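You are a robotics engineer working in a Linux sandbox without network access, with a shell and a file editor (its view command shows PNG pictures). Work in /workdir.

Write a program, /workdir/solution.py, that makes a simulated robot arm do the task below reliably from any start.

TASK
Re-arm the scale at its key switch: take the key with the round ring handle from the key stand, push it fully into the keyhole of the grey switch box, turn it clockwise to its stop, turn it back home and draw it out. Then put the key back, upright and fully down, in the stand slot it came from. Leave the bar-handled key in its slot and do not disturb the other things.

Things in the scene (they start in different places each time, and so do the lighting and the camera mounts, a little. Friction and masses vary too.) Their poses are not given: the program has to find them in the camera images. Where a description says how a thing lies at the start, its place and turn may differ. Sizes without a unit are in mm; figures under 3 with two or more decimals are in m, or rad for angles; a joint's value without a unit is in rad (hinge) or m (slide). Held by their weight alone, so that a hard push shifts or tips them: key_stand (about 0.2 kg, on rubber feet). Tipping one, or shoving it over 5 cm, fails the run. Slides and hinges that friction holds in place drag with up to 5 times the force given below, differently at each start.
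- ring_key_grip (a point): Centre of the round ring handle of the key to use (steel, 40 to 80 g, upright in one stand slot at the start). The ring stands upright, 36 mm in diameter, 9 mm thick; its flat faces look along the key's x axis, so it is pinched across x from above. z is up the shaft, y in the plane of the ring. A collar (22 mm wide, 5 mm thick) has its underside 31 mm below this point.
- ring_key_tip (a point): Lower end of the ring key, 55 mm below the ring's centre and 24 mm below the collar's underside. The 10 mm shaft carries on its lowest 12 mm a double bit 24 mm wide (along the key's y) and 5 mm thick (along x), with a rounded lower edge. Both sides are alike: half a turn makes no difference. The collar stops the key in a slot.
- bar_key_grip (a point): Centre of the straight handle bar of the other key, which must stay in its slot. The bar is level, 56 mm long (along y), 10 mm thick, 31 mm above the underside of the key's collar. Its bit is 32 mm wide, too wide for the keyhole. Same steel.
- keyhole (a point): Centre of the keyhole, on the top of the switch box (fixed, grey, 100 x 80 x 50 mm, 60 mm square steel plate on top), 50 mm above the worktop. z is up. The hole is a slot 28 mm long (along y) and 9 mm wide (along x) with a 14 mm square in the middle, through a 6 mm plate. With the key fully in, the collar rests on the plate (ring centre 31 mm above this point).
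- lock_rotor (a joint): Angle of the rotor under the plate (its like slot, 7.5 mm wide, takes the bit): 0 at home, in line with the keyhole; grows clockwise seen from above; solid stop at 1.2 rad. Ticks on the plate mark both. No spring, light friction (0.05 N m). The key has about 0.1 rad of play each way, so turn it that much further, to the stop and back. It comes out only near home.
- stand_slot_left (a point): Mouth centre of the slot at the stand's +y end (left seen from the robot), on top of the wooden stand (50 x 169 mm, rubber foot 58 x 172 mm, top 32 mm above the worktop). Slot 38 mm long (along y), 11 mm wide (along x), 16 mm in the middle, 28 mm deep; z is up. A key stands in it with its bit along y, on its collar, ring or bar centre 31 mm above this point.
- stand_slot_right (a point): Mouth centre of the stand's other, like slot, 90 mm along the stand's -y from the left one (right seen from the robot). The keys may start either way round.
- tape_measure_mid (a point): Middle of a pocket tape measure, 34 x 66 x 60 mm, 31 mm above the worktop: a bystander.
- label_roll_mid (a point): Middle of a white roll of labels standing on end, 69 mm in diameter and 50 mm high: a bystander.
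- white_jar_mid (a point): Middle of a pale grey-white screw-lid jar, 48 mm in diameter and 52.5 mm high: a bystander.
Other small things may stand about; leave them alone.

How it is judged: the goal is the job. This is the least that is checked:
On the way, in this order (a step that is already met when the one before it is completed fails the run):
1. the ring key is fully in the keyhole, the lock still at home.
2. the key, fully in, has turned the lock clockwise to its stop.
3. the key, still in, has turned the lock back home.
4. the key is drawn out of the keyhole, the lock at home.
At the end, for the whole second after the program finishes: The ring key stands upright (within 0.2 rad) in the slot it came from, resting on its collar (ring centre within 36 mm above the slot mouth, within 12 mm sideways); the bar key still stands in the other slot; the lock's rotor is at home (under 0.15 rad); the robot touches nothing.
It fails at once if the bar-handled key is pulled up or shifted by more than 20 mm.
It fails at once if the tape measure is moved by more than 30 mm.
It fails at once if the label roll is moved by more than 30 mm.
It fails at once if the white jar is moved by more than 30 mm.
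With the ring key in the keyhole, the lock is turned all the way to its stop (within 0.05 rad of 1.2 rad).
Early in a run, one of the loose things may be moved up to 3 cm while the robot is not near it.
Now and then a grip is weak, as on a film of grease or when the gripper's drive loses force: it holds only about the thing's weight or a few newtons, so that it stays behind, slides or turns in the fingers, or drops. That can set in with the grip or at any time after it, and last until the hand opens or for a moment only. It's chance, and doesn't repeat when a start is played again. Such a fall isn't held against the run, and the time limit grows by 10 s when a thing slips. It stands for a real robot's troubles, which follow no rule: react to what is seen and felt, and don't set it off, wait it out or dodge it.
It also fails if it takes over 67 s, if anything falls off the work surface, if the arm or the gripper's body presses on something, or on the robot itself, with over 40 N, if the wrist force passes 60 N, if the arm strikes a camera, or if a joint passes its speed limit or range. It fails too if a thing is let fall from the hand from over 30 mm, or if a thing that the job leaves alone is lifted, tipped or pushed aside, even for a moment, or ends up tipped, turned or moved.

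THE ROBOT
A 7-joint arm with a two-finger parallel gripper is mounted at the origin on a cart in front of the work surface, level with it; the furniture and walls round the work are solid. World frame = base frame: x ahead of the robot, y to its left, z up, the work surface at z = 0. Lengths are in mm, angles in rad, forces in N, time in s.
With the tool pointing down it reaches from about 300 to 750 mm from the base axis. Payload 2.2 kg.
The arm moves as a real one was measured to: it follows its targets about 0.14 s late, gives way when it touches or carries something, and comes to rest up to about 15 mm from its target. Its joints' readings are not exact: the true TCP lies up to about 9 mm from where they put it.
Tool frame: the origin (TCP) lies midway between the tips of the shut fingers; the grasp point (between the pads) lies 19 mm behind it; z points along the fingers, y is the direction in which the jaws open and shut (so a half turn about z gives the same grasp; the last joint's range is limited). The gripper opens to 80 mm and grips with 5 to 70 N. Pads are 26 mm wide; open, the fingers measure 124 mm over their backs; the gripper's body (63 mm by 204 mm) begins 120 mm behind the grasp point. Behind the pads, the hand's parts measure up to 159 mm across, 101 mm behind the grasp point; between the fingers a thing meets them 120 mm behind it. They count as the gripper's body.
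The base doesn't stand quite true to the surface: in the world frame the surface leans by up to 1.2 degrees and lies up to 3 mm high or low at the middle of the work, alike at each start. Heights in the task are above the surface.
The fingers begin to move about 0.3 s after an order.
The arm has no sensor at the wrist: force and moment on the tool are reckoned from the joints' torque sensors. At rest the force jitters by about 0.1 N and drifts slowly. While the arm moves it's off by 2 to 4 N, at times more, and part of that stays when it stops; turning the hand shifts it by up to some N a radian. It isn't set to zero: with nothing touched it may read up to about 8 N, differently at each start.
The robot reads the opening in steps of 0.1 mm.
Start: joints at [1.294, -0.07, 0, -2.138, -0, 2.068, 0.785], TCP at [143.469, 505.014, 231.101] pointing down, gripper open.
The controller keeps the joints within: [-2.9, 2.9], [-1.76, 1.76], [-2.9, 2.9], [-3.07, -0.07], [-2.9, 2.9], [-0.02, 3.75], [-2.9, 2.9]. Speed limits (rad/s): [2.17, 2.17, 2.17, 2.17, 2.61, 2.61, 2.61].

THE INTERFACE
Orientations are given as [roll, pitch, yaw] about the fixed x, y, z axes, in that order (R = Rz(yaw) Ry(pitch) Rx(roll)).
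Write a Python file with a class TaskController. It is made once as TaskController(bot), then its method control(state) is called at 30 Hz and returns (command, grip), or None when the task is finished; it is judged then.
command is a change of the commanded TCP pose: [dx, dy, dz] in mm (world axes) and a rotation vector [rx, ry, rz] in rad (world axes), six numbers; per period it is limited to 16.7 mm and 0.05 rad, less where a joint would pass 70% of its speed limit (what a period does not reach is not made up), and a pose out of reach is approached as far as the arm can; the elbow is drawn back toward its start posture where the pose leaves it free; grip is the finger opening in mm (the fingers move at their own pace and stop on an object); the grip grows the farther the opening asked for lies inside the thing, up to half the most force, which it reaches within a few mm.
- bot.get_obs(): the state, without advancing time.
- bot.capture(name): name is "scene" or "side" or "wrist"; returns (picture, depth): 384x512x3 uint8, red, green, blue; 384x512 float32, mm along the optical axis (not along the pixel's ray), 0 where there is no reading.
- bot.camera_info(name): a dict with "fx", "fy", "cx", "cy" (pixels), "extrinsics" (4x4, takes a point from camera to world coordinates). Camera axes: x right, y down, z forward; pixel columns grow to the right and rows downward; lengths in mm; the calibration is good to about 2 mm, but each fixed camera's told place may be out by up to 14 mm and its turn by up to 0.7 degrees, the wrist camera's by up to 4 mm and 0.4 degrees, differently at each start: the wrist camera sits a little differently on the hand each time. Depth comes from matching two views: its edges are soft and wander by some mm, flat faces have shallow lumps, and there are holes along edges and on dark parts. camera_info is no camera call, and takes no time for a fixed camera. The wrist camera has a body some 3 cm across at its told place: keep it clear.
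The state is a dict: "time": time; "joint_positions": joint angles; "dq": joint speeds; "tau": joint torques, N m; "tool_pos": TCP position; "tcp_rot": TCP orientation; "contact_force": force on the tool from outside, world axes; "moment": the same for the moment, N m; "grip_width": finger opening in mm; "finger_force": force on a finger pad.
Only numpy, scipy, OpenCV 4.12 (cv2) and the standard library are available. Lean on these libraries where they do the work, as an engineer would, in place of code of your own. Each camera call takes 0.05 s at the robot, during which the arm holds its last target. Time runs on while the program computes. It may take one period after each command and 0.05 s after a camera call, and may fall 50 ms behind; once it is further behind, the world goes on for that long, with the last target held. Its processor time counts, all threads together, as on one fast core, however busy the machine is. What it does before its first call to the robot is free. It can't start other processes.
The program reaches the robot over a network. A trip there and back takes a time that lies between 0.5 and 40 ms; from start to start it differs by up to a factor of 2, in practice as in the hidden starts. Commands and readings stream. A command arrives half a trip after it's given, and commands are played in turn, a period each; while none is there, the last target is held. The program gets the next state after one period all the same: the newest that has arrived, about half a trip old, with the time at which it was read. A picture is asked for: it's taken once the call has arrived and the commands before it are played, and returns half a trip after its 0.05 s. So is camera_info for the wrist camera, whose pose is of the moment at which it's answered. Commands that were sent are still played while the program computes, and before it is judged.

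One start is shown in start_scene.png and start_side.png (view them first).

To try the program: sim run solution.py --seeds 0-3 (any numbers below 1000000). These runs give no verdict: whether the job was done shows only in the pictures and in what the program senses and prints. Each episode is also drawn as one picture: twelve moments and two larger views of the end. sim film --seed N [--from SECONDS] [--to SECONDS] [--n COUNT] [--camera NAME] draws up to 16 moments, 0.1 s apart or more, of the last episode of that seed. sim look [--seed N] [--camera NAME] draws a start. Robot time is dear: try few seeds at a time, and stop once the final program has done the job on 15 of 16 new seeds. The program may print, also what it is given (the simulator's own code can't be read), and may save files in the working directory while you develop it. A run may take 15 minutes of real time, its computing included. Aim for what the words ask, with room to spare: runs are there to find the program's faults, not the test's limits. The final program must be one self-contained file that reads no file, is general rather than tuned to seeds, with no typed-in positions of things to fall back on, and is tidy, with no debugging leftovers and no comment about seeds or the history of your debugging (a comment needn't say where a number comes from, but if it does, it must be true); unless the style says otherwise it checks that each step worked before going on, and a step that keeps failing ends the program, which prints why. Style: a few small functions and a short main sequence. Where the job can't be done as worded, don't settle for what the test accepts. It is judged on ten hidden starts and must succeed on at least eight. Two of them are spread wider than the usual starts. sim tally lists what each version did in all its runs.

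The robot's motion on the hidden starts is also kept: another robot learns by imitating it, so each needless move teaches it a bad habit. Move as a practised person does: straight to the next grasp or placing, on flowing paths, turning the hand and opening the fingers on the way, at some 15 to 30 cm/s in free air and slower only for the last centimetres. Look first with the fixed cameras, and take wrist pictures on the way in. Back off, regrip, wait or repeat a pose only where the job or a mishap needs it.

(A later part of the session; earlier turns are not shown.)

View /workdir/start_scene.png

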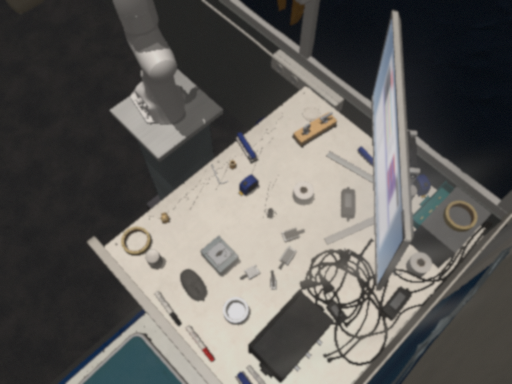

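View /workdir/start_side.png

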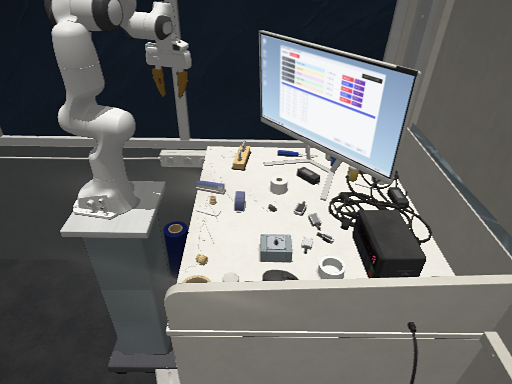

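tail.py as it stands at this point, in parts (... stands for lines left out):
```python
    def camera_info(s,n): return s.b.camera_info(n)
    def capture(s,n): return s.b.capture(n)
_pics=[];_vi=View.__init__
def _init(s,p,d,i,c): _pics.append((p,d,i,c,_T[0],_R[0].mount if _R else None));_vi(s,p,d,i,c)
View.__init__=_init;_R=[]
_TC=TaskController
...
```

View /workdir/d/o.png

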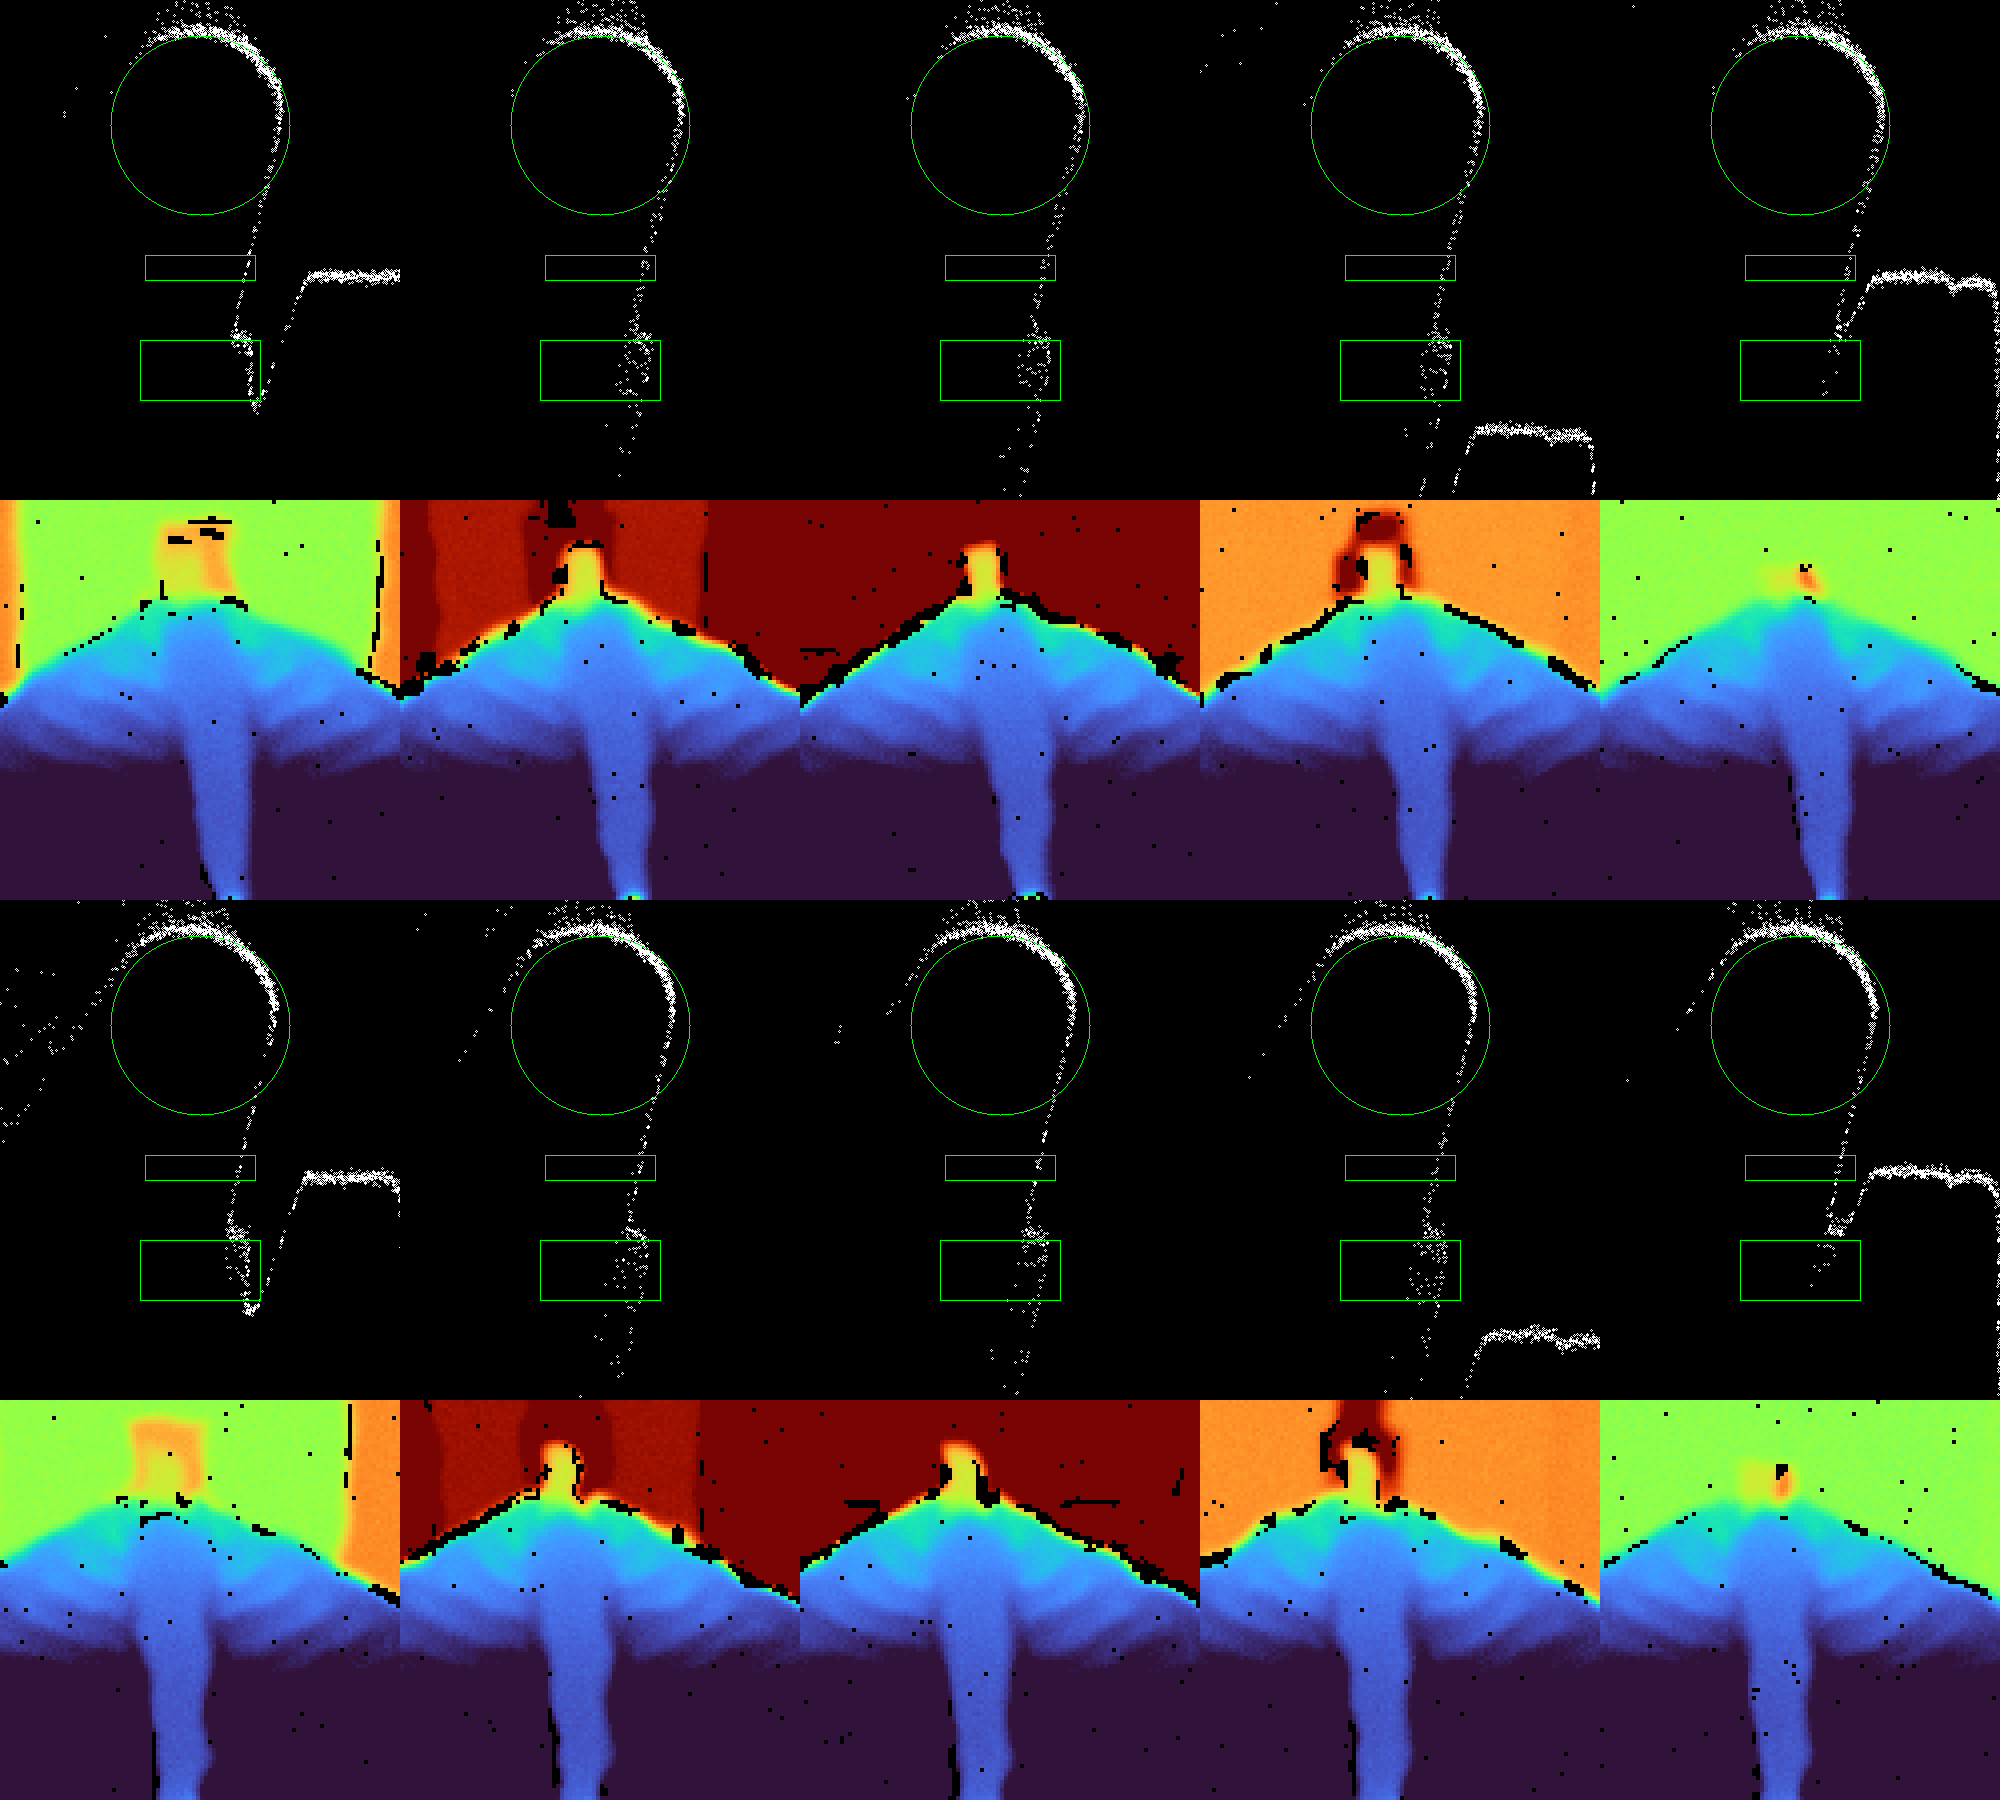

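```bash
cd /workdir; cp solution.py d/v1.py; python3 - <<'E'
s=open('solution.py').read()
head=s[:s.index('QUARTER =')]
head=head.replace('''OPEN, SHUT = 40, 0
''','''OPEN, SHUT = 36, 0
STOP_TURN, HOME_TURN = -1.43, 0.16   # the rotor's ends, plus the key's play and the pads' give
TRIES = 4
''').replace('''could not be made to work."""
''','''could not be made to work."""


class Slipped(Failed):
    """The key has left the fingers."""
''')
surv=s[s.index('def heading'):s.index('def block_near')]
body='''def cross_outline(width, length, middle):
    half = np.array([(middle, -middle), (middle, middle), (width, middle),
                     (width, length), (-width, length), (-width, middle)]) / 2
    return outline(np.vstack([half, -half]))


SCREW_EDGES = [[x + 2 * np.cos(a), y + 2 * np.sin(a), 0, np.cos(a), np.sin(a), 0]
               for x in (-26, 26) for y in (-26, 26) for a in np.arange(12) * np.pi / 6]
PLATE_EDGES = np.vstack([cross_outline(9, 28, 14), SCREW_EDGES])
SLOT_EDGES = cross_outline(11, 38, 16)
STAND_EDGES = outline(np.array([(1, -1), (1, 1), (-1, 1), (-1, -1)]) * STAND[:2] / 2)


'''+surv+'''def block_near(view, size, guess):
    """A block's top, from the depth in a wrist picture; what is hidden counts neither way."""
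    evidence = np.where(view.height < size[2] + 12, np.sign(view.height - 0.7 * size[2]), 0)
    score, top = find_block(view, evidence, size, guess[:2, 3], 160, heading(guess) + np.arange(-0.36, 0.37, 0.04), 2.5)
    print("block", score, top[:3, 3], heading(top))  #DBG
    return top


class Socket:
    """A hole that takes the key: the keyhole or a slot of the stand."""

    def __init__(self, name, top, size, offset, edges):
        self.name, self.size, self.offset, self.edges = name, size, offset, edges
        self.mouth = top @ shift(y=offset)

    def locate(self, view, search):
        """Fit the hole's dark outline, after searching for its block if it may be far off."""
        guess = self.mouth
        if search:
            guess = block_near(view, self.size, guess @ shift(y=-self.offset)) @ shift(y=self.offset)
        guess = view.frame(*guess[:2, 3], heading(guess), self.size[2])
        hidden = cv2.dilate(np.uint8(view.height > self.size[2] + 6), np.ones((7, 7))) > 0
        brightness = np.sqrt(view.rgb[..., 1])
        contrast, self.mouth = fit_edges(view, np.where(hidden, np.nan, brightness), self.edges, guess, 0.9)
        print(self.name, contrast, self.mouth[:3, 3], heading(self.mouth), "moved", difference(self.mouth, guess)[[0, 1, 5]])  #DBG
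        if contrast < 0.4:
            self.mouth = guess


def fit_ring(view, expected, reach):
    """Pose of the key whose ring is seen near the expected key's, or None."""
    points = apply(inv(expected), view.points[view.height > 15]) - (0, 0, RING_HEIGHT)
    points = points[(np.abs(points) < (reach, 26, 35)).all(axis=1)]
    if len(points) < 60:
        return None
    crown = np.percentile(points[:, 2], 85)
    arc = points[points[:, 2] > crown - 12]

    def off_ring(centre):
        d = arc - centre
        return np.hypot(np.hypot(d[:, 1], d[:, 2]) - 13.5, d[:, 0]) - 4.5

    fit = least_squares(off_ring, [*np.median(arc[:, :2], axis=0), crown - 18], loss="cauchy", f_scale=0.5, xtol=1e-3)
    print("ring", fit.x, len(arc), np.mean(np.abs(fit.fun) < 1))  #DBG
    return expected @ pose(fit.x) if np.mean(np.abs(fit.fun) < 1) > 0.6 else None


def standing_key(view, socket):
    """The ring key's pose if it stands fully down in the socket, else None."""
    key = fit_ring(view, socket.mouth, 10)
    return key if key is not None and abs(key[2, 3] - socket.mouth[2, 3]) < 4 else None


def find_ring_slot(view, stand):
    drop = np.where(view.height < STAND[2] + 8, 1 - np.clip(view.height / STAND[2], 0.3, 1), np.nan)
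    _, stand = fit_edges(view, drop, STAND_EDGES, block_near(view, STAND, stand), 2.5)
    print("stand", _, stand[:3, 3], heading(stand))  #DBG
    for offset in (SLOT_OFFSET, -SLOT_OFFSET):
        slot = Socket("stand slot", stand, STAND, offset, SLOT_EDGES)
        key = standing_key(view, slot)
        if key is not None:
            return slot, key
    raise Failed("no ring key is seen in the stand")


def find_hold(view):
    """The tool's pose in the frame of the key it holds."""
    key = fit_ring(view, view.tool @ inv(PINCH), 3)
    if key is None:
        raise Slipped("the key is not seen in the fingers")
    _, y, z = (inv(key) @ view.tool @ inv(PINCH))[:3, 3]
    points = apply(inv(key), view.points[view.height > BOX[2] + 5])
    bit = points[(np.abs(points - (0, 0, -16)) < (3, 40, 6)).all(axis=1)]
    print("bit", len(bit), np.percentile(bit[:, 1], 90) if len(bit) else None)  #DBG
    return shift(y, z) @ PINCH


# ------------------------------------------------------------------ motion

class Robot:
    """Overlapping smooth strokes, tracked by a loop that cancels the arm's lag and friction."""

    UNIT = np.repeat([1, 0.006], 3)     # a millimetre, and the angle that counts as much

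    def __init__(self, bot):
        self.bot, self.info = bot, bot.camera_info("wrist")
        self.state = bot.get_obs()
        self.tool = self.goal = self.command = tool_pose(self.state)
        self.mount = inv(self.tool) @ self.info["extrinsics"]
        self.path = deque([self.tool] * 5, maxlen=5)
        self.strokes, self.trim, self.speed = [], np.zeros(6), np.zeros(6)
        self.grip, self.held_width = 80, None
        self.gentle = self.seated = False

    def read(self, state):
        tool, elapsed = tool_pose(state), state["time"] - self.state["time"]
        if elapsed > 0:
            self.speed = difference(tool, self.tool) / elapsed
        self.state, self.tool = state, tool

    def look(self):
        picture, depth = self.bot.capture("wrist")
        self.read(self.bot.get_obs())
        tool = displaced(self.tool, -0.05 * self.speed)
        return View(picture, depth, self.info, tool @ self.mount, tool)

    def calibrate(self):
        """Shift the wrist camera's told place until the fingers' faces are seen where they are."""
        view = self.look()
        x, y, z = apply(inv(view.tool), view.points[view.valid]).T
        side = np.abs(y) - self.state["grip_width"] / 2
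        finger = (z > -60) & (z < -15) & (np.abs(x) < 25)
        front = np.median(x[finger & (side > 5) & (side < 20)]) - FINGER_FRONT
        pad = finger & (np.abs(side) < 7) & (np.abs(x - front) < 6)
        middle = (np.median(y[pad & (y > 0)]) + np.median(y[pad & (y < 0)])) / 2
        print("calib", front, middle)  #DBG
        self.mount = pose((-front, -middle, 0)) @ self.mount

    def step(self):
        """The command for one period."""
        self.strokes = [(span, u + rate, rate) for span, u, rate in self.strokes if u + rate < 1]
        wanted = self.goal
        for span, u, _ in reversed(self.strokes):
            wanted = displaced(wanted, span * (u ** 3 * (10 - 15 * u + 6 * u * u) - 1))
        self.path.append(wanted)
        due, _, before, speed = (difference(self.path[i + 1], self.path[i]) / DT for i in range(4))
        error = difference(self.path[0], self.tool)
        if not self.seated:
            stuck = np.exp(-np.abs(self.speed) / (3 * self.UNIT))
            self.trim += (4 + 4 * stuck) * DT * np.clip(error, -3 * self.UNIT, 3 * self.UNIT)
            self.trim = np.clip(self.trim, -15 * self.UNIT, 15 * self.UNIT)
        lead = 0.07 * speed + 0.011 * (speed - before) / DT
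        target = displaced(wanted, lead + 0.5 * error + 0.05 * (due - self.speed) + self.trim)
        if self.gentle:     # the arm is a spring: a target close below it bounds the push
            excess = max(0, self.tool[2, 3] - 11 - target[2, 3])
            target[2, 3] += excess
            self.trim[2] = max(self.trim[2], -2)
        step = difference(target, self.command)
        step /= max(1, np.linalg.norm(step[:3]) / 16, np.linalg.norm(step[3:]) / 0.049)
        self.command = displaced(self.command, step)
        return step, self.grip

    def wait(self, seconds, until=lambda: False):
        """Let time pass, watching the grip and the load; True as soon as the condition is met."""
        for _ in range(round(seconds / DT)):
            if self.held_width and self.state["grip_width"] < 2:
                raise Slipped("the key has left the fingers")
            if abs(self.state["contact_force"][2]) > 45:
                raise Failed("the hand is jammed")
            if until():
                return True
            yield
        return until()

    def move(self, goal, seconds=None, share=1.0):
        """Start a stroke to the goal, and return when that share of its time is over."""
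        span = difference(goal, self.goal)
        seconds = seconds or 0.6 + max(np.linalg.norm(span[:3]) / 230, np.linalg.norm(span[3:]))
        self.strokes.append((span, 0, DT / seconds))
        self.goal = goal
        yield from self.wait(share * seconds)

    def halt(self):
        for _ in range(10):
            self.strokes = [(span, u, 0.75 * rate) for span, u, rate in self.strokes]
            yield
        self.goal, self.strokes = self.path[-1], []

    def settle(self, sideways, upward, seconds):
        def there():
            error = difference(self.tool, self.goal)
            return np.hypot(*error[:2]) < sideways and abs(error[2]) < upward
        return (yield from self.wait(seconds, there))


# --------------------------------------------------------------------- job

def let_go(robot):
    robot.grip, robot.held_width, robot.seated, robot.gentle = OPEN, None, False, False
    if not (yield from robot.wait(2, lambda: robot.state["grip_width"] > 16)):
        raise Failed("the fingers do not open")


def pinch(robot, key, seconds):
    """Bring the open fingers round the ring and shut them on it."""
    yield from robot.move(key @ PINCH, seconds, 0.85)
    yield from robot.settle(2, 4, 1)
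    robot.grip = SHUT
    yield from robot.wait(1.2, lambda: robot.state["finger_force"] > 25)
    yield from robot.wait(0.07)
    robot.held_width, robot.seated = max(robot.state["grip_width"], 2), True
    print("pinch", robot.held_width, robot.state["finger_force"], difference(robot.tool, robot.goal))  #DBG


def regrip(robot, key):
    yield from let_go(robot)
    yield from pinch(robot, key, 0.5)


def firm(robot, hold):
    return robot.state["finger_force"] > 25 and np.linalg.norm(difference(hold, PINCH)[:3]) < 5


def insert(robot, socket):
    """Line the key up over the socket and lower it onto its collar."""
    for _ in range(TRIES):
        view = robot.look()
        socket.locate(view, search=False)
        hold = find_hold(view)
        yield from robot.move(socket.mouth @ shift(z=KEY_DEPTH + 4) @ hold, 0.4)
        yield from robot.settle(0.8, 4, 1.2)
        print("lined", difference(robot.tool, robot.goal))  #DBG
        robot.gentle = True
        yield from robot.move(socket.mouth @ shift(z=-2) @ hold, 1.0)
        robot.seated = yield from robot.settle(5, 3.5, 0.8)
        print("seated", robot.seated, difference(robot.tool, robot.goal))  #DBG
        if robot.seated:
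            hold = find_hold(robot.look())
            if (robot.tool @ inv(hold))[2, 3] < socket.mouth[2, 3] + 2.5:
                return hold
        robot.seated = robot.gentle = False
        yield from robot.move(socket.mouth @ shift(z=KEY_DEPTH + 12) @ hold, 0.7)
    raise Failed(f"the key does not go into the {socket.name}")


def draw(robot, socket):
    """Lift the key out; if it slides in the fingers, set it back and grip it anew."""
    for _ in range(TRIES):
        robot.seated = robot.gentle = False
        yield from robot.move(robot.goal @ shift(z=socket.size[2] - CARRY_HEIGHT), 1.0, 0.65)
        if firm(robot, find_hold(robot.look())):
            return
        yield from insert(robot, socket)
        yield from regrip(robot, socket.mouth)
    raise Failed("the key keeps sliding in the fingers")


def carry(robot, socket):
    """Bring the key just over the socket, looking past it at the hole on the way down."""
    yield from robot.move(socket.mouth @ shift(-10, CARRY_HEIGHT - socket.size[2]) @ PINCH, share=0.95)
    view = robot.look()
    socket.locate(view, search=True)
    yield from robot.move(socket.mouth @ shift(z=KEY_DEPTH + 10) @ find_hold(view), 0.9, 0.9)


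def recover(robot, sockets):
    """Find the key that has left the fingers and grip it again; returns the socket it is in."""
    yield from robot.halt()
    yield from let_go(robot)
    socket = min(sockets, key=lambda s: np.linalg.norm(difference(s.mouth, robot.tool)[:2]))
    yield from robot.move(socket.mouth @ shift(z=CARRY_HEIGHT - socket.size[2]) @ PINCH)
    key = standing_key(robot.look(), socket)
    if key is None:
        raise Failed("the key has fallen")
    yield from pinch(robot, key, 1.0)
    return socket


def transfer(robot, source, target):
    """Take the gripped key from one socket to the other; returns how it is held there."""
    at = source
    for _ in range(TRIES):
        try:
            yield from draw(robot, at)
            yield from carry(robot, target)
            return (yield from insert(robot, target))
        except Slipped as mishap:
            print("Recovering:", mishap)
            at = yield from recover(robot, (source, target))
            if at is target:
                return PINCH
    raise Failed("the key keeps slipping out")


def turn(robot, lock, hold, angle, least, most):
    """Turn the key until its torque pries the fingers apart by between least and most mm."""
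    for _ in range(TRIES):
        key = lock.mouth @ pose(rotvec=(0, 0, angle))
        goal = key @ shift(z=-2) @ hold
        yield from robot.move(goal, 0.3 + 1.1 * abs(difference(goal, robot.goal)[5]))
        yield from robot.wait(0.3, lambda: abs(robot.speed[5]) < 0.05)
        spread = robot.state["grip_width"] - robot.held_width
        print("turn", angle, difference(robot.tool, goal), spread, robot.state["finger_force"])  #DBG
        if not firm(robot, hold) or spread > most:
            yield from regrip(robot, key)
            hold = PINCH
        elif spread < least:
            angle += 0.04 * np.sign(angle)
        else:
            return hold
    raise Failed("the lock does not turn to its end")


def job(robot):
    stand, box = survey(robot.bot)
    lock = Socket("keyhole", box, BOX, 0, PLATE_EDGES)
    robot.calibrate()

    yield from robot.move(stand @ shift(35, 115) @ PINCH, share=0.92)
    slot, key = find_ring_slot(robot.look(), stand)
    robot.grip = OPEN
    yield from robot.move(key @ shift(z=55) @ PINCH, 1.0, 0.5)
    yield from pinch(robot, key, 1.1)

    hold = yield from transfer(robot, slot, lock)
    if not firm(robot, hold):
        yield from regrip(robot, lock.mouth)
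        hold = PINCH
    hold = yield from turn(robot, lock, hold, STOP_TURN, 0.35, 2)
    hold = yield from turn(robot, lock, hold, HOME_TURN, -1, 1)
    yield from robot.move(lock.mouth @ hold, 0.5, 0.8)

    yield from transfer(robot, lock, slot)
    yield from let_go(robot)
    yield from robot.move(robot.goal @ shift(z=-60), 0.9)
    if standing_key(robot.look(), slot) is None:
        raise Failed("the key does not stand in its slot")
    print("Done.")


'''
tail=s[s.index('class TaskController'):]
head=head.replace("info, camera):","info, camera, tool=None):").replace("self.rgb, self.camera, self.valid = np.float32(picture) + 1, camera, depth > 0","self.rgb, self.valid, self.camera, self.tool = np.float32(picture) + 1, depth > 0, camera, tool")
head=head.replace("pose((0, 0, -GRASP_DEPTH), np.array([1, 1, 0]) * np.pi / np.sqrt(2))  # tool in the ring's frame","pose((0, 0, RING_HEIGHT - GRASP_DEPTH), np.array([1, 1, 0]) * np.pi / np.sqrt(2))").replace("PINCH =","# A key's frame has its origin under the collar. PINCH is the gripping tool's pose in it.\nPINCH =")
head=head.replace("def apply(","def shift(y=0, z=0):\n    return pose((0, y, z))\n\n\ndef apply(").replace("GRASP_DEPTH = 19","CARRY_HEIGHT = 120              # collar over the worktop in transit\nGRASP_DEPTH = 19")
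open('solution.py','w').write(head+body+tail)
t=open('tail.py').read().replace("def _init(s,p,d,i,c):","def _init(s,p,d,i,c,t=None):").replace("_vi(s,p,d,i,c)","_vi(s,p,d,i,c,t)");open('tail.py','w').write(t)
E
./go.sh 1 2 3; python3 lg.py 1 0 11 4
```

```text
seed 1: ran (23.56 s, 0.26 s of it while the program computed)
  peaks (forces smoothed over 0.04 s; joint_speed as a share of its limit): {'wrist_N': 9.06, 'joint_speed': 0.52}
  printed:
    [0.0] key stand 0.626 [455.   230.    24.83] 0.0
    [0.0] switch box 0.872 [ 570.    -130.      46.404] 0.32
    [0.0] calib -1.031 -1.459
    [2.5] block 0.851 [445.    227.5    32.099] -0.04
    [2.5] stand 0.613 [445.405 227.648  32.107] -0.058
    [2.5] ring [-0.807 -0.466 -0.171] 413 0.707
    [4.9] pinch 7.07 34.999 [-0.358  1.498 -1.144  0.005  0.003 -0.006]
    [5.5] ring [-0.269 -0.46   1.39 ] 853 0.749
    [5.5] bit 61 11.218
    [8.0] block 0.723 [ 557.5   -135.      55.595] 0.32
    [8.0] keyhole 1.826 [ 559.144 -136.003   55.65 ] 0.32 moved [ 1.644 -1.003 -0.001]
    [8.0] ring [-0.171 -0.277  1.275] 851 0.79
    [8.0] bit 72 10.564
    [8.9] keyhole 0.976 [ 559.377 -135.995   55.705] 0.317 moved [ 0.233  0.008 -0.003]
    [8.9] ring [-0.242 -0.538  1.335] 840 0.761
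    [8.9] bit 81 11.882
    [9.4] lined [-0.217 -0.27  -0.845 -0.001  0.002  0.001]
    [10.4] seated True [-1.952  0.976  2.346 -0.    -0.001  0.   ]
    [10.4] ring [-0.543 -0.574  1.511] 853 0.775
    [10.4] bit 0 None
    [12.5] turn -1.43 [-2.442 -0.107  2.202 -0.007  0.005  0.022] 0.505 35.512
    [14.8] turn 0.16 [ 0.232  0.318  2.211 -0.001  0.002 -0.027] 0.303 35.052
    [15.8] ring [-0.381 -0.651  1.496] 848 0.783
    [15.8] bit 65 11.584
    [18.2] block 0.375 [445.405 227.648  32.153] -0.058
    [18.2] stand slot 1.835 [448.272 271.298  31.559] -0.041 moved [ 0.252 -1.27   0.016]
    [18.2] ring [-0.247 -0.414  1.439] 845 0.754
    [18.2] bit 66 11.092
    [19.1] stand slot 1.117 [448.269 271.926  31.553] -0.026 moved [-0.003  0.629  0.015]
    [19.1] ring [-0.344 -0.495  1.396] 860 0.786
    [19.1] bit 31 11.065
    [19.6] lined [-0.449 -0.479  1.257 -0.002 -0.001 -0.01 ]
    [20.6] seated True [ 0.47   0.953  2.021  0.002 -0.001  0.002]
    [20.6] ring [-0.457 -0.688  1.473] 883 0.725
    [20.6] bit 0 None
    [22.1] ring [ 1.74   0.203 -0.498] 671 0.796
    [22.1] Done.
seed 1 drawn, picture: /workdir/pics/film_17_1.png
seed 2: ran (25.73 s, 0.37 s of it while the program computed)
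  peaks (forces smoothed over 0.04 s; joint_speed as a share of its limit): {'wrist_N': 13.89, 'joint_speed': 0.54}
  printed:
    [0.0] key stand 0.665 [465.    300.     30.791] -0.24
    [0.0] switch box 0.81 [ 445.    -130.      48.433] -0.24
    [0.0] calib -2.586 1.676
    [2.5] block 0.844 [465.    285.     29.676] -0.24
    [2.5] stand 0.618 [465.957 285.959  29.691] -0.232
    [2.5] ring [ -0.328   0.877 -10.55 ] 708 0.271
    [2.5] ring [ 1.314 -1.086  0.113] 357 0.644
    [5.2] pinch 7.07 35.0 [ 0.466  0.587 -0.339  0.003  0.     0.001]
    [5.8] ring [-0.457 -0.627  1.174] 769 0.711
    [5.8] bit 76 11.241
    [8.1] block 0.618 [ 447.5   -150.      51.658] -0.32
    [8.1] keyhole 1.302 [ 447.376 -153.195   51.714] -0.308 moved [-0.124 -3.195  0.012]
    [8.1] ring [-0.546 -0.504  1.179] 784 0.699
    [8.1] bit 64 12.0
    [9.0] keyhole 1.802 [ 448.007 -153.105   51.832] -0.283 moved [0.631 0.09  0.024]
    [9.0] ring [-0.343 -0.451  1.058] 759 0.773
    [9.0] bit 68 11.588
    [9.6] lined [-0.541  0.414  0.959 -0.    -0.001 -0.012]
    [10.6] seated True [ 0.35  -0.09   2.396 -0.    -0.001  0.   ]
    [10.6] ring [-0.188 -0.532  1.184] 781 0.749
    [10.6] bit 0 None
    [12.7] turn -1.43 [-0.424  1.804  2.481  0.005  0.001  0.033] 0.505 35.384
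    [15.0] turn 0.16 [ 0.293  1.931  2.484  0.01  -0.001 -0.014] 0.202 35.021
    [16.0] ring [-0.584 -0.853  1.265] 745 0.745
    [16.0] bit 76 12.274
    [18.3] block 0.751 [465.957 283.459  29.389] -0.232
    [18.3] stand slot 2.605 [455.845 239.469  29.764] -0.219 moved [ 0.226 -0.196  0.012]
    [18.3] ring [-0.806 -0.548  1.204] 732 0.694
    [18.3] bit 58 11.992
    [19.2] stand slot 2.417 [455.834 240.566  29.943] -0.18 moved [-0.011  1.097  0.039]
    [19.2] ring [2.638 0.368 9.9  ] 749 0.543
    [19.2] Recovering: the key is not seen in the fingers
    [21.0] ring [-0.385  0.728 -0.073] 499 0.715
    [22.9] pinch 6.969 35.0 [ 0.378 -0.501 -0.53  -0.002 -0.002  0.001]
    [24.3] ring [0.995 0.768 0.046] 633 0.787
    [24.3] Done.
seed 2 drawn, picture: /workdir/pics/film_18_2.png
seed 3: ran (24.32 s, 0.33 s of it while the program computed)
  peaks (forces smoothed over 0.04 s; joint_speed as a share of its limit): {'wrist_N': 10.92, 'joint_speed': 0.54}
  printed:
    [0.0] key stand 0.65 [495.    270.     18.503] -0.16
    [0.0] switch box 0.818 [ 380.    -225.      42.777] 0.0
    [0.0] calib 0.812 1.351
    [2.6] block 0.847 [487.5  277.5   33.47] -0.16
    [2.6] stand 0.612 [488.261 278.747  33.47 ] -0.166
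    [2.6] ring [  0.033   2.427 -10.2  ] 835 0.257
    [2.6] ring [ 0.196  0.292 -0.221] 389 0.689
    [5.3] pinch 7.07 35.0 [ 0.069  1.039 -0.346  0.005  0.002  0.001]
    [5.9] ring [-0.324 -1.418  0.755] 775 0.76
    [5.9] bit 55 11.056
    [8.6] block 0.733 [ 370.   -222.5    54.47] 0.04
    [8.6] keyhole 1.751 [ 369.719 -223.707   54.492] 0.052 moved [-0.281 -1.207  0.012]
    [8.6] ring [-0.651 -1.256  0.848] 756 0.761
    [8.6] bit 58 11.302
    [9.5] keyhole 1.385 [ 369.781 -223.796   54.626] 0.052 moved [ 0.062 -0.089 -0.001]
    [9.5] ring [-0.454 -1.15   0.747] 769 0.765
    [9.5] bit 49 11.435
    [10.1] lined [-0.27   0.571 -0.106 -0.     0.     0.001]
    [11.1] seated True [ 0.249 -0.327  1.62  -0.001 -0.     0.   ]
    [11.1] ring [-0.489 -1.337  0.781] 766 0.74
    [11.1] bit 0 None
    [13.2] turn -1.43 [-1.311  0.889  1.873  0.001 -0.     0.035] 0.505 35.41
    [15.4] turn 0.16 [ 0.475 -0.717  1.794  0.002 -0.003 -0.01 ] 0.101 35.036
    [16.5] ring [-0.599 -1.089  0.789] 757 0.765
    [16.5] bit 60 11.115
    [19.1] block 0.72 [488.261 276.247  32.817] -0.166
    [19.1] stand slot 1.528 [480.722 232.898  33.362] -0.166 moved [-0.107  1.029 -0.   ]
    [19.1] ring [-0.5   -1.675  0.84 ] 773 0.734
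    [19.1] bit 49 11.65
    [19.9] stand slot 1.318 [480.88  233.643  33.407] -0.144 moved [0.157 0.745 0.021]
    [19.9] ring [-0.455 -1.409  0.729] 776 0.733
    [19.9] bit 27 11.571
    [20.4] lined [-0.663 -0.432  1.062 -0.003 -0.001 -0.016]
    [21.4] seated True [ 0.86   0.524  2.505  0.    -0.002  0.004]
    [21.4] ring [-0.617 -1.18   0.927] 766 0.757
    [21.4] bit 0 None
    [22.9] ring [1.313 0.473 0.019] 672 0.859
    [22.9] Done.
seed 3 drawn, picture: /workdir/pics/film_19_3.png
0.03 p 144.1 505.0 231.0 y1.293 |e -0.0 0.0 0.0, 0 0 -0 |c 0 -0 -0 0.00 |F -0.3 -2.4 -0.5 Mz -0.08 t7 -0.10 w 80.5 0
0.53 p 144.1 505.0 231.0 y1.293 |e -1.0 0.8 0.3, 0 0 -1 |c 4 -3 -1 0.00 |F -0.7 -2.3 -0.4 Mz -0.06 t7 -0.17 w 80.5 0
0.67 p 145.2 504.6 230.9 y1.291 |e -4.3 3.7 1.3, -0 0 -7 |c 11 -9 -3 0.02 |F 0.6 -1.2 -0.5 Mz -0.12 t7 -0.55 w 80.5 0
0.80 p 149.2 501.7 229.1 y1.293 |e -9.6 8.1 1.9, -3 3 -13 |c 20 -17 -4 0.03 |F -1.5 -1.0 -0.7 Mz 0.02 t7 -0.42 w 80.2 0
0.93 p 158.6 496.1 224.8 y1.303 |e -15.2 14.0 1.4, -7 6 -16 |c 28 -28 -2 0.04 |F -2.1 -0.1 -0.8 Mz 0.08 t7 -0.28 w 80.0 0
1.07 p 174.9 486.5 219.3 y1.317 |e -19.6 20.5 1.2, -6 8 -22 |c 34 -38 -0 0.05 |F -0.1 -1.0 -1.4 Mz -0.10 t7 -0.54 w 80.0 0
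1.20 p 197.1 470.0 214.9 y1.335 |e -23.1 23.9 3.4, -3 6 -26 |c 38 -44 -3 0.05 |F -0.4 -0.5 0.4 Mz -0.04 t7 -0.44 w 80.0 0
1.33 p 222.4 448.5 210.6 y1.358 |e -27.4 25.4 6.8, 1 3 -30 |c 43 -46 -7 0.06 |F 0.3 -2.4 0.8 Mz -0.14 t7 -0.54 w 80.0 0
1.47 p 250.8 423.7 204.5 y1.385 |e -31.2 25.5 8.9, 4 2 -32 |c 46 -46 -9 0.06 |F 0.7 -1.4 -0.6 Mz -0.13 t7 -0.53 w 80.0 0
1.60 p 282.0 397.6 196.4 y1.414 |e -33.0 25.0 9.3, 5 1 -33 |c 47 -44 -9 0.06 |F 0.8 -1.2 -0.2 Mz -0.12 t7 -0.54 w 80.0 0
1.73 p 313.1 370.7 188.9 y1.444 |e -34.1 23.0 10.0, 6 1 -32 |c 48 -39 -12 0.06 |F -0.0 0.5 0.2 Mz 0.03 t7 -0.38 w 80.0 0
1.87 p 342.4 344.8 183.7 y1.473 |e -34.4 20.1 12.5, 11 0 -29 |c 49 -33 -17 0.06 |F 1.4 -1.1 0.1 Mz -0.12 t7 -0.53 w 80.0 0
2.00 p 370.1 321.7 175.9 y1.501 |e -32.5 16.9 11.3, 12 -2 -25 |c 46 -25 -14 0.05 |F 1.4 -0.6 1.1 Mz -0.09 t7 -0.40 w 80.0 0
2.13 p 394.1 300.6 165.9 y1.525 |e -29.2 11.9 6.6, 4 -2 -19 |c 41 -15 -8 0.04 |F -0.5 -0.3 -1.4 Mz 0.04 t7 -0.26 w 80.0 0
2.27 p 416.7 285.4 159.8 y1.547 |e -21.6 8.4 4.4, -7 -7 -10 |c 30 -9 -6 0.03 |F 0.9 -0.5 -0.8 Mz -0.03 t7 -0.36 w 80.0 0
2.40 p 433.5 275.1 155.4 y1.561 |e -14.2 5.3 2.4, -11 -6 -5 |c 21 -3 -3 0.02 |F 2.0 0.8 -0.8 Mz -0.11 t7 -0.48 w 80.0 0
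2.53 p 444.4 268.4 152.2 y1.569 |e -7.6 2.0 0.3, -9 -2 -1 |c 11 3 0 0.01 |F 0.1 -0.3 -1.4 Mz 0.02 t7 -0.40 w 80.0 0
2.76 p 452.9 264.0 150.8 y1.572 |e 0.1 -1.9 1.0, -5 -1 4 |c 3 8 -5 0.00 |F 0.7 0.2 -1.5 Mz -0.02 t7 -0.31 w 80.0 0
2.89 p 452.3 266.8 149.9 y1.573 |e 0.4 -0.1 6.9, -0 0 11 |c 4 4 -15 -0.02 |F -0.4 -0.2 0.1 Mz 0.01 t7 -0.18 w 80.0 0
3.02 p 453.6 268.8 145.0 y1.570 |e 3.3 0.4 13.4, 3 1 22 |c -2 4 -24 -0.04 |F 2.0 0.1 2.2 Mz -0.15 t7 0.00 w 77.3 0
3.16 p 454.2 269.4 133.8 y1.563 |e 5.7 -0.9 15.5, 3 2 29 |c -6 5 -25 -0.05 |F 2.6 -1.2 -0.1 Mz -0.20 t7 0.22 w 65.1 0
3.29 p 451.6 270.5 119.0 y1.546 |e 4.7 -1.3 14.5, 0 3 24 |c -4 4 -23 -0.04 |F 0.9 -1.1 0.6 Mz -0.09 t7 0.25 w 51.8 0
3.42 p 448.5 272.5 104.8 y1.533 |e 2.4 -0.1 13.7, 0 3 18 |c -2 2 -22 -0.04 |F 0.7 1.4 -0.6 Mz -0.03 t7 0.37 w 39.0 0
3.56 p 446.9 272.9 91.7 y1.522 |e 0.8 0.1 13.1, -0 1 9 |c -1 2 -22 -0.03 |F 1.4 0.5 -0.4 Mz -0.11 t7 0.28 w 36.2 0
3.69 p 446.5 272.5 79.4 y1.515 |e 0.1 -0.2 13.2, 0 0 3 |c -1 2 -22 -0.03 |F 0.8 -0.7 -1.6 Mz -0.09 t7 0.34 w 36.1 0
3.83 p 446.4 272.2 66.8 y1.511 |e -0.3 -0.2 11.9, 0 -1 -1 |c -0 3 -18 -0.02 |F 1.1 0.3 -2.2 Mz -0.08 t7 0.29 w 36.0 0
3.96 p 446.1 272.2 55.2 y1.510 |e -0.7 -0.1 8.1, -1 0 -3 |c 1 3 -11 -0.02 |F 0.4 -0.6 0.1 Mz -0.06 t7 0.21 w 36.0 0
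4.09 p 446.5 272.4 47.0 y1.508 |e -0.5 0.1 3.3, -2 0 -4 |c 0 3 -4 -0.01 |F 1.3 0.6 -2.6 Mz -0.08 t7 0.14 w 36.0 0
4.22 p 446.8 272.3 43.1 y1.508 |e -0.2 -0.0 -0.3, -2 1 -5 |c 0 3 -2 -0.01 |F 0.9 -0.8 -1.3 Mz -0.09 t7 -0.02 w 36.0 0
4.36 p 447.2 272.7 42.6 y1.507 |e 0.3 0.3 -0.8, 0 0 -5 |c -0 2 -1 -0.00 |F -0.5 0.2 -1.3 Mz 0.04 t7 -0.01 w 36.0 0
4.49 p 447.2 273.1 42.5 y1.507 |e 0.2 0.8 -0.8, 2 0 -6 |c -0 1 -0 0.00 |F -0.2 -1.1 -1.5 Mz -0.01 t7 -0.18 w 33.2 0
4.62 p 446.8 273.5 42.4 y1.507 |e -0.1 1.1 -1.0, 3 1 -5 |c 0 -0 1 0.01 |F -0.3 -1.2 -1.0 Mz -0.01 t7 -0.25 w 21.1 0
4.76 p 446.6 273.8 42.3 y1.507 |e -0.3 1.5 -1.1, 4 2 -5 |c 1 -2 2 0.01 |F -0.6 -0.6 -0.2 Mz -0.02 t7 -0.30 w 8.0 21
4.89 p 446.6 273.8 42.2 y1.507 |e -0.4 1.5 -1.4, 5 3 -6 |c 1 -3 5 0.02 |F 0.1 -0.8 1.6 Mz -0.04 t7 -0.38 w 7.1 35
5.03 p 446.7 273.7 42.3 y1.510 |e -0.1 1.3 -6.2, 4 2 -2 |c 1 -4 19 0.01 |F 0.6 -0.5 0.5 Mz -0.09 t7 -0.30 w 7.1 35
5.16 p 447.5 273.1 44.2 y1.517 |e 1.0 0.6 -17.7, 1 -1 5 |c -2 -4 40 0.00 |F 0.8 0.6 -0.2 Mz -0.04 t7 -0.08 w 7.1 35
5.29 p 446.9 272.2 55.0 y1.521 |e 0.8 -0.6 -26.8, -1 3 8 |c -1 -2 50 -0.01 |F 0.5 -1.5 -2.4 Mz -0.09 t7 0.08 w 7.1 35
5.42 p 447.3 273.5 77.1 y1.525 |e 1.8 0.4 -26.3, 2 2 12 |c -4 -4 44 -0.02 |F 0.3 -0.7 -2.0 Mz -0.02 t7 0.42 w 7.1 35
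5.65 p 444.9 273.7 113.3 y1.518 |e -0.3 0.5 -7.3, 6 -1 6 |c 0 -5 13 -0.01 |F 0.5 -0.0 -2.1 Mz -0.04 t7 0.31 w 7.1 35
5.78 p 444.2 273.5 121.8 y1.518 |e -1.3 2.0 -7.9, 8 -4 3 |c 3 -10 14 -0.01 |F 1.2 -1.7 -0.2 Mz -0.15 t7 0.27 w 7.1 35
5.92 p 444.2 269.9 123.0 y1.517 |e -3.2 4.6 -8.3, 1 1 -3 |c 7 -15 18 -0.00 |F -0.5 1.1 -1.0 Mz 0.04 t7 0.22 w 7.1 35
6.05 p 448.2 264.6 126.3 y1.509 |e -3.0 11.4 -4.9, -3 -0 -22 |c 6 -27 15 0.03 |F 1.9 -0.1 -0.8 Mz -0.17 t7 -0.64 w 7.1 35
6.18 p 453.3 254.4 130.1 y1.519 |e -3.8 20.3 -0.9, -3 -1 -30 |c 7 -41 10 0.05 |F -0.4 0.2 -1.9 Mz -0.02 t7 -0.43 w 7.1 35
6.32 p 461.8 236.2 132.4 y1.540 |e -3.2 27.8 1.5, -4 -2 -32 |c 4 -52 7 0.06 |F 0.6 2.5 -0.2 Mz 0.00 t7 -0.42 w 7.1 35
6.45 p 469.4 207.7 131.7 y1.566 |e -5.3 31.2 1.1, -6 3 -35 |c 7 -56 8 0.06 |F 1.6 0.8 -0.7 Mz -0.12 t7 -0.52 w 7.1 35
6.58 p 477.3 173.9 131.2 y1.598 |e -8.8 34.0 0.8, -7 6 -38 |c 10 -59 7 0.07 |F 0.6 0.3 -0.4 Mz -0.06 t7 -0.50 w 7.1 35
6.72 p 487.6 137.2 131.6 y1.633 |e -10.8 37.3 1.4, -5 1 -38 |c 12 -61 5 0.07 |F 2.2 0.3 -2.4 Mz -0.18 t7 -0.54 w 7.1 35
6.85 p 497.7 96.7 131.5 y1.672 |e -13.4 38.3 1.7, -6 -2 -37 |c 16 -59 4 0.07 |F 1.4 1.7 -1.4 Mz -0.06 t7 -0.45 w 7.1 35
6.98 p 505.5 56.1 132.0 y1.710 |e -18.3 38.8 2.4, -0 -5 -37 |c 25 -57 1 0.07 |F 2.2 0.4 -0.7 Mz -0.17 t7 -0.55 w 7.1 35
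7.12 p 513.5 17.4 133.5 y1.748 |e -22.2 38.9 4.2, 8 -10 -35 |c 30 -56 -3 0.06 |F 0.6 0.9 -0.4 Mz -0.10 t7 -0.45 w 7.1 35
7.25 p 526.7 -19.6 134.1 y1.782 |e -19.7 36.7 5.1, 7 -16 -33 |c 26 -51 -5 0.06 |F -0.0 1.2 -1.6 Mz 0.02 t7 -0.27 w 7.1 35
7.38 p 537.9 -53.6 131.5 y1.813 |e -17.6 32.0 2.6, 1 -9 -28 |c 25 -44 -2 0.05 |F 1.1 -0.1 -1.9 Mz -0.09 t7 -0.44 w 7.1 35
7.52 p 548.7 -83.1 128.8 y1.840 |e -13.8 25.5 0.1, -2 -3 -23 |c 20 -34 1 0.04 |F 1.4 1.2 0.5 Mz -0.09 t7 -0.39 w 7.1 35
7.65 p 557.2 -108.1 127.5 y1.861 |e -10.3 16.6 -1.1, -5 2 -16 |c 17 -21 2 0.03 |F 2.3 -0.3 -1.3 Mz -0.16 t7 -0.51 w 7.1 35
7.78 p 563.4 -125.7 127.2 y1.876 |e -7.0 8.6 -1.3, -5 3 -10 |c 13 -10 4 0.02 |F 2.2 0.4 -0.6 Mz -0.18 t7 -0.55 w 7.1 35
7.92 p 568.2 -134.9 127.6 y1.887 |e -3.4 3.4 -0.9, -3 3 -4 |c 10 -3 4 0.01 |F 1.4 0.1 -1.6 Mz -0.10 t7 -0.36 w 7.1 35
8.15 p 572.5 -139.7 128.3 y1.893 |e 0.8 -0.7 0.1, -0 1 3 |c 4 1 1 0.01 |F 2.4 2.5 0.2 Mz -0.19 t7 -0.59 w 7.1 35
8.28 p 572.7 -139.0 128.0 y1.894 |e 2.4 -0.4 2.7, 3 2 4 |c 0 0 -4 0.00 |F 1.3 1.6 0.2 Mz -0.12 t7 -0.44 w 7.1 35
8.42 p 572.3 -138.0 126.2 y1.895 |e 4.9 -0.4 7.0, 9 5 4 |c -5 -0 -11 -0.00 |F 1.7 2.0 -0.8 Mz -0.13 t7 -0.30 w 7.1 35
8.55 p 570.9 -137.3 121.0 y1.895 |e 7.3 -0.8 9.5, 14 5 5 |c -9 0 -13 -0.01 |F 2.0 1.1 0.7 Mz -0.14 t7 -0.02 w 7.1 35
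8.68 p 567.2 -135.8 111.8 y1.897 |e 6.9 -0.3 7.0, 16 3 6 |c -8 -2 -6 -0.02 |F 2.5 0.6 -0.9 Mz -0.20 t7 0.26 w 7.1 35
8.82 p 562.8 -135.1 103.7 y1.896 |e 4.3 -0.2 2.6, 9 5 5 |c -5 -2 1 -0.02 |F 1.5 1.0 -0.4 Mz -0.16 t7 0.17 w 7.1 35
9.05 p 560.7 -134.2 98.1 y1.892 |e 2.5 0.7 -1.6, 3 2 2 |c -5 -3 4 -0.02 |F 2.6 1.6 -1.5 Mz -0.23 t7 0.14 w 7.1 35
9.18 p 560.6 -135.2 97.4 y1.890 |e 2.3 -0.4 1.0, 1 1 2 |c -7 -1 2 -0.01 |F 3.2 0.7 -0.2 Mz -0.27 t7 0.13 w 7.1 35
9.32 p 559.2 -135.4 94.7 y1.888 |e 0.9 -0.6 0.3, -1 -0 0 |c -5 -1 8 -0.01 |F 1.8 2.9 -0.4 Mz -0.16 t7 0.24 w 7.1 35
9.45 p 557.9 -134.7 93.2 y1.888 |e -0.5 -0.0 -0.9, -0 2 1 |c -4 -2 7 -0.01 |F 2.1 1.0 -1.3 Mz -0.18 t7 0.15 w 7.1 35
9.58 p 558.7 -134.7 93.1 y1.887 |e 0.3 0.1 1.4, -0 -1 -0 |c -5 -2 3 -0.01 |F 2.1 2.1 -0.4 Mz -0.16 t7 0.21 w 7.1 35
9.72 p 558.1 -134.6 91.8 y1.887 |e -0.4 0.3 5.3, 1 -1 -0 |c -3 -3 -3 -0.01 |F 2.2 2.5 0.5 Mz -0.18 t7 0.22 w 7.1 35
9.85 p 556.9 -134.2 89.2 y1.887 |e -1.8 0.8 9.8, 1 -3 -0 |c -1 -4 -10 -0.01 |F 1.0 0.9 -0.6 Mz -0.09 t7 0.36 w 7.1 35
9.98 p 555.8 -133.7 85.0 y1.887 |e -3.0 1.4 12.8, 2 -5 0 |c 2 -5 -11 -0.01 |F 1.3 0.6 -1.8 Mz -0.10 t7 0.31 w 7.1 35
10.12 p 556.5 -133.7 79.1 y1.888 |e -2.5 1.5 12.1, 0 -5 0 |c 3 -7 -11 -0.01 |F 2.6 2.0 0.0 Mz -0.17 t7 0.15 w 7.1 35
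10.25 p 556.7 -133.8 72.3 y1.888 |e -2.3 1.5 7.7, 0 -3 0 |c 5 -8 -6 -0.01 |F 2.7 1.6 -1.5 Mz -0.15 t7 0.18 w 7.1 35
10.38 p 557.1 -134.3 66.7 y1.888 |e -2.0 1.0 2.3, -0 -1 0 |c 5 -7 -2 -0.01 |F 3.0 2.0 -0.1 Mz -0.17 t7 0.21 w 7.1 35
10.61 p 558.5 -136.2 66.4 y1.886 |e -0.5 -0.9 2.0, -1 -2 8 |c 4 -5 -2 -0.04 |F 3.4 2.6 0.8 Mz -0.28 t7 0.15 w 7.1 35
10.74 p 558.6 -136.3 66.4 y1.870 |e -0.5 -1.0 2.0, -2 -2 28 |c 4 -5 -2 -0.09 |F 3.2 1.2 1.6 Mz -0.25 t7 0.14 w 7.1 35
10.88 p 558.6 -136.3 66.4 y1.828 |e -0.5 -1.0 2.0, -3 -1 62 |c 4 -5 -2 -0.14 |F 3.7 1.9 1.4 Mz -0.29 t7 0.10 w 7.1 35
```

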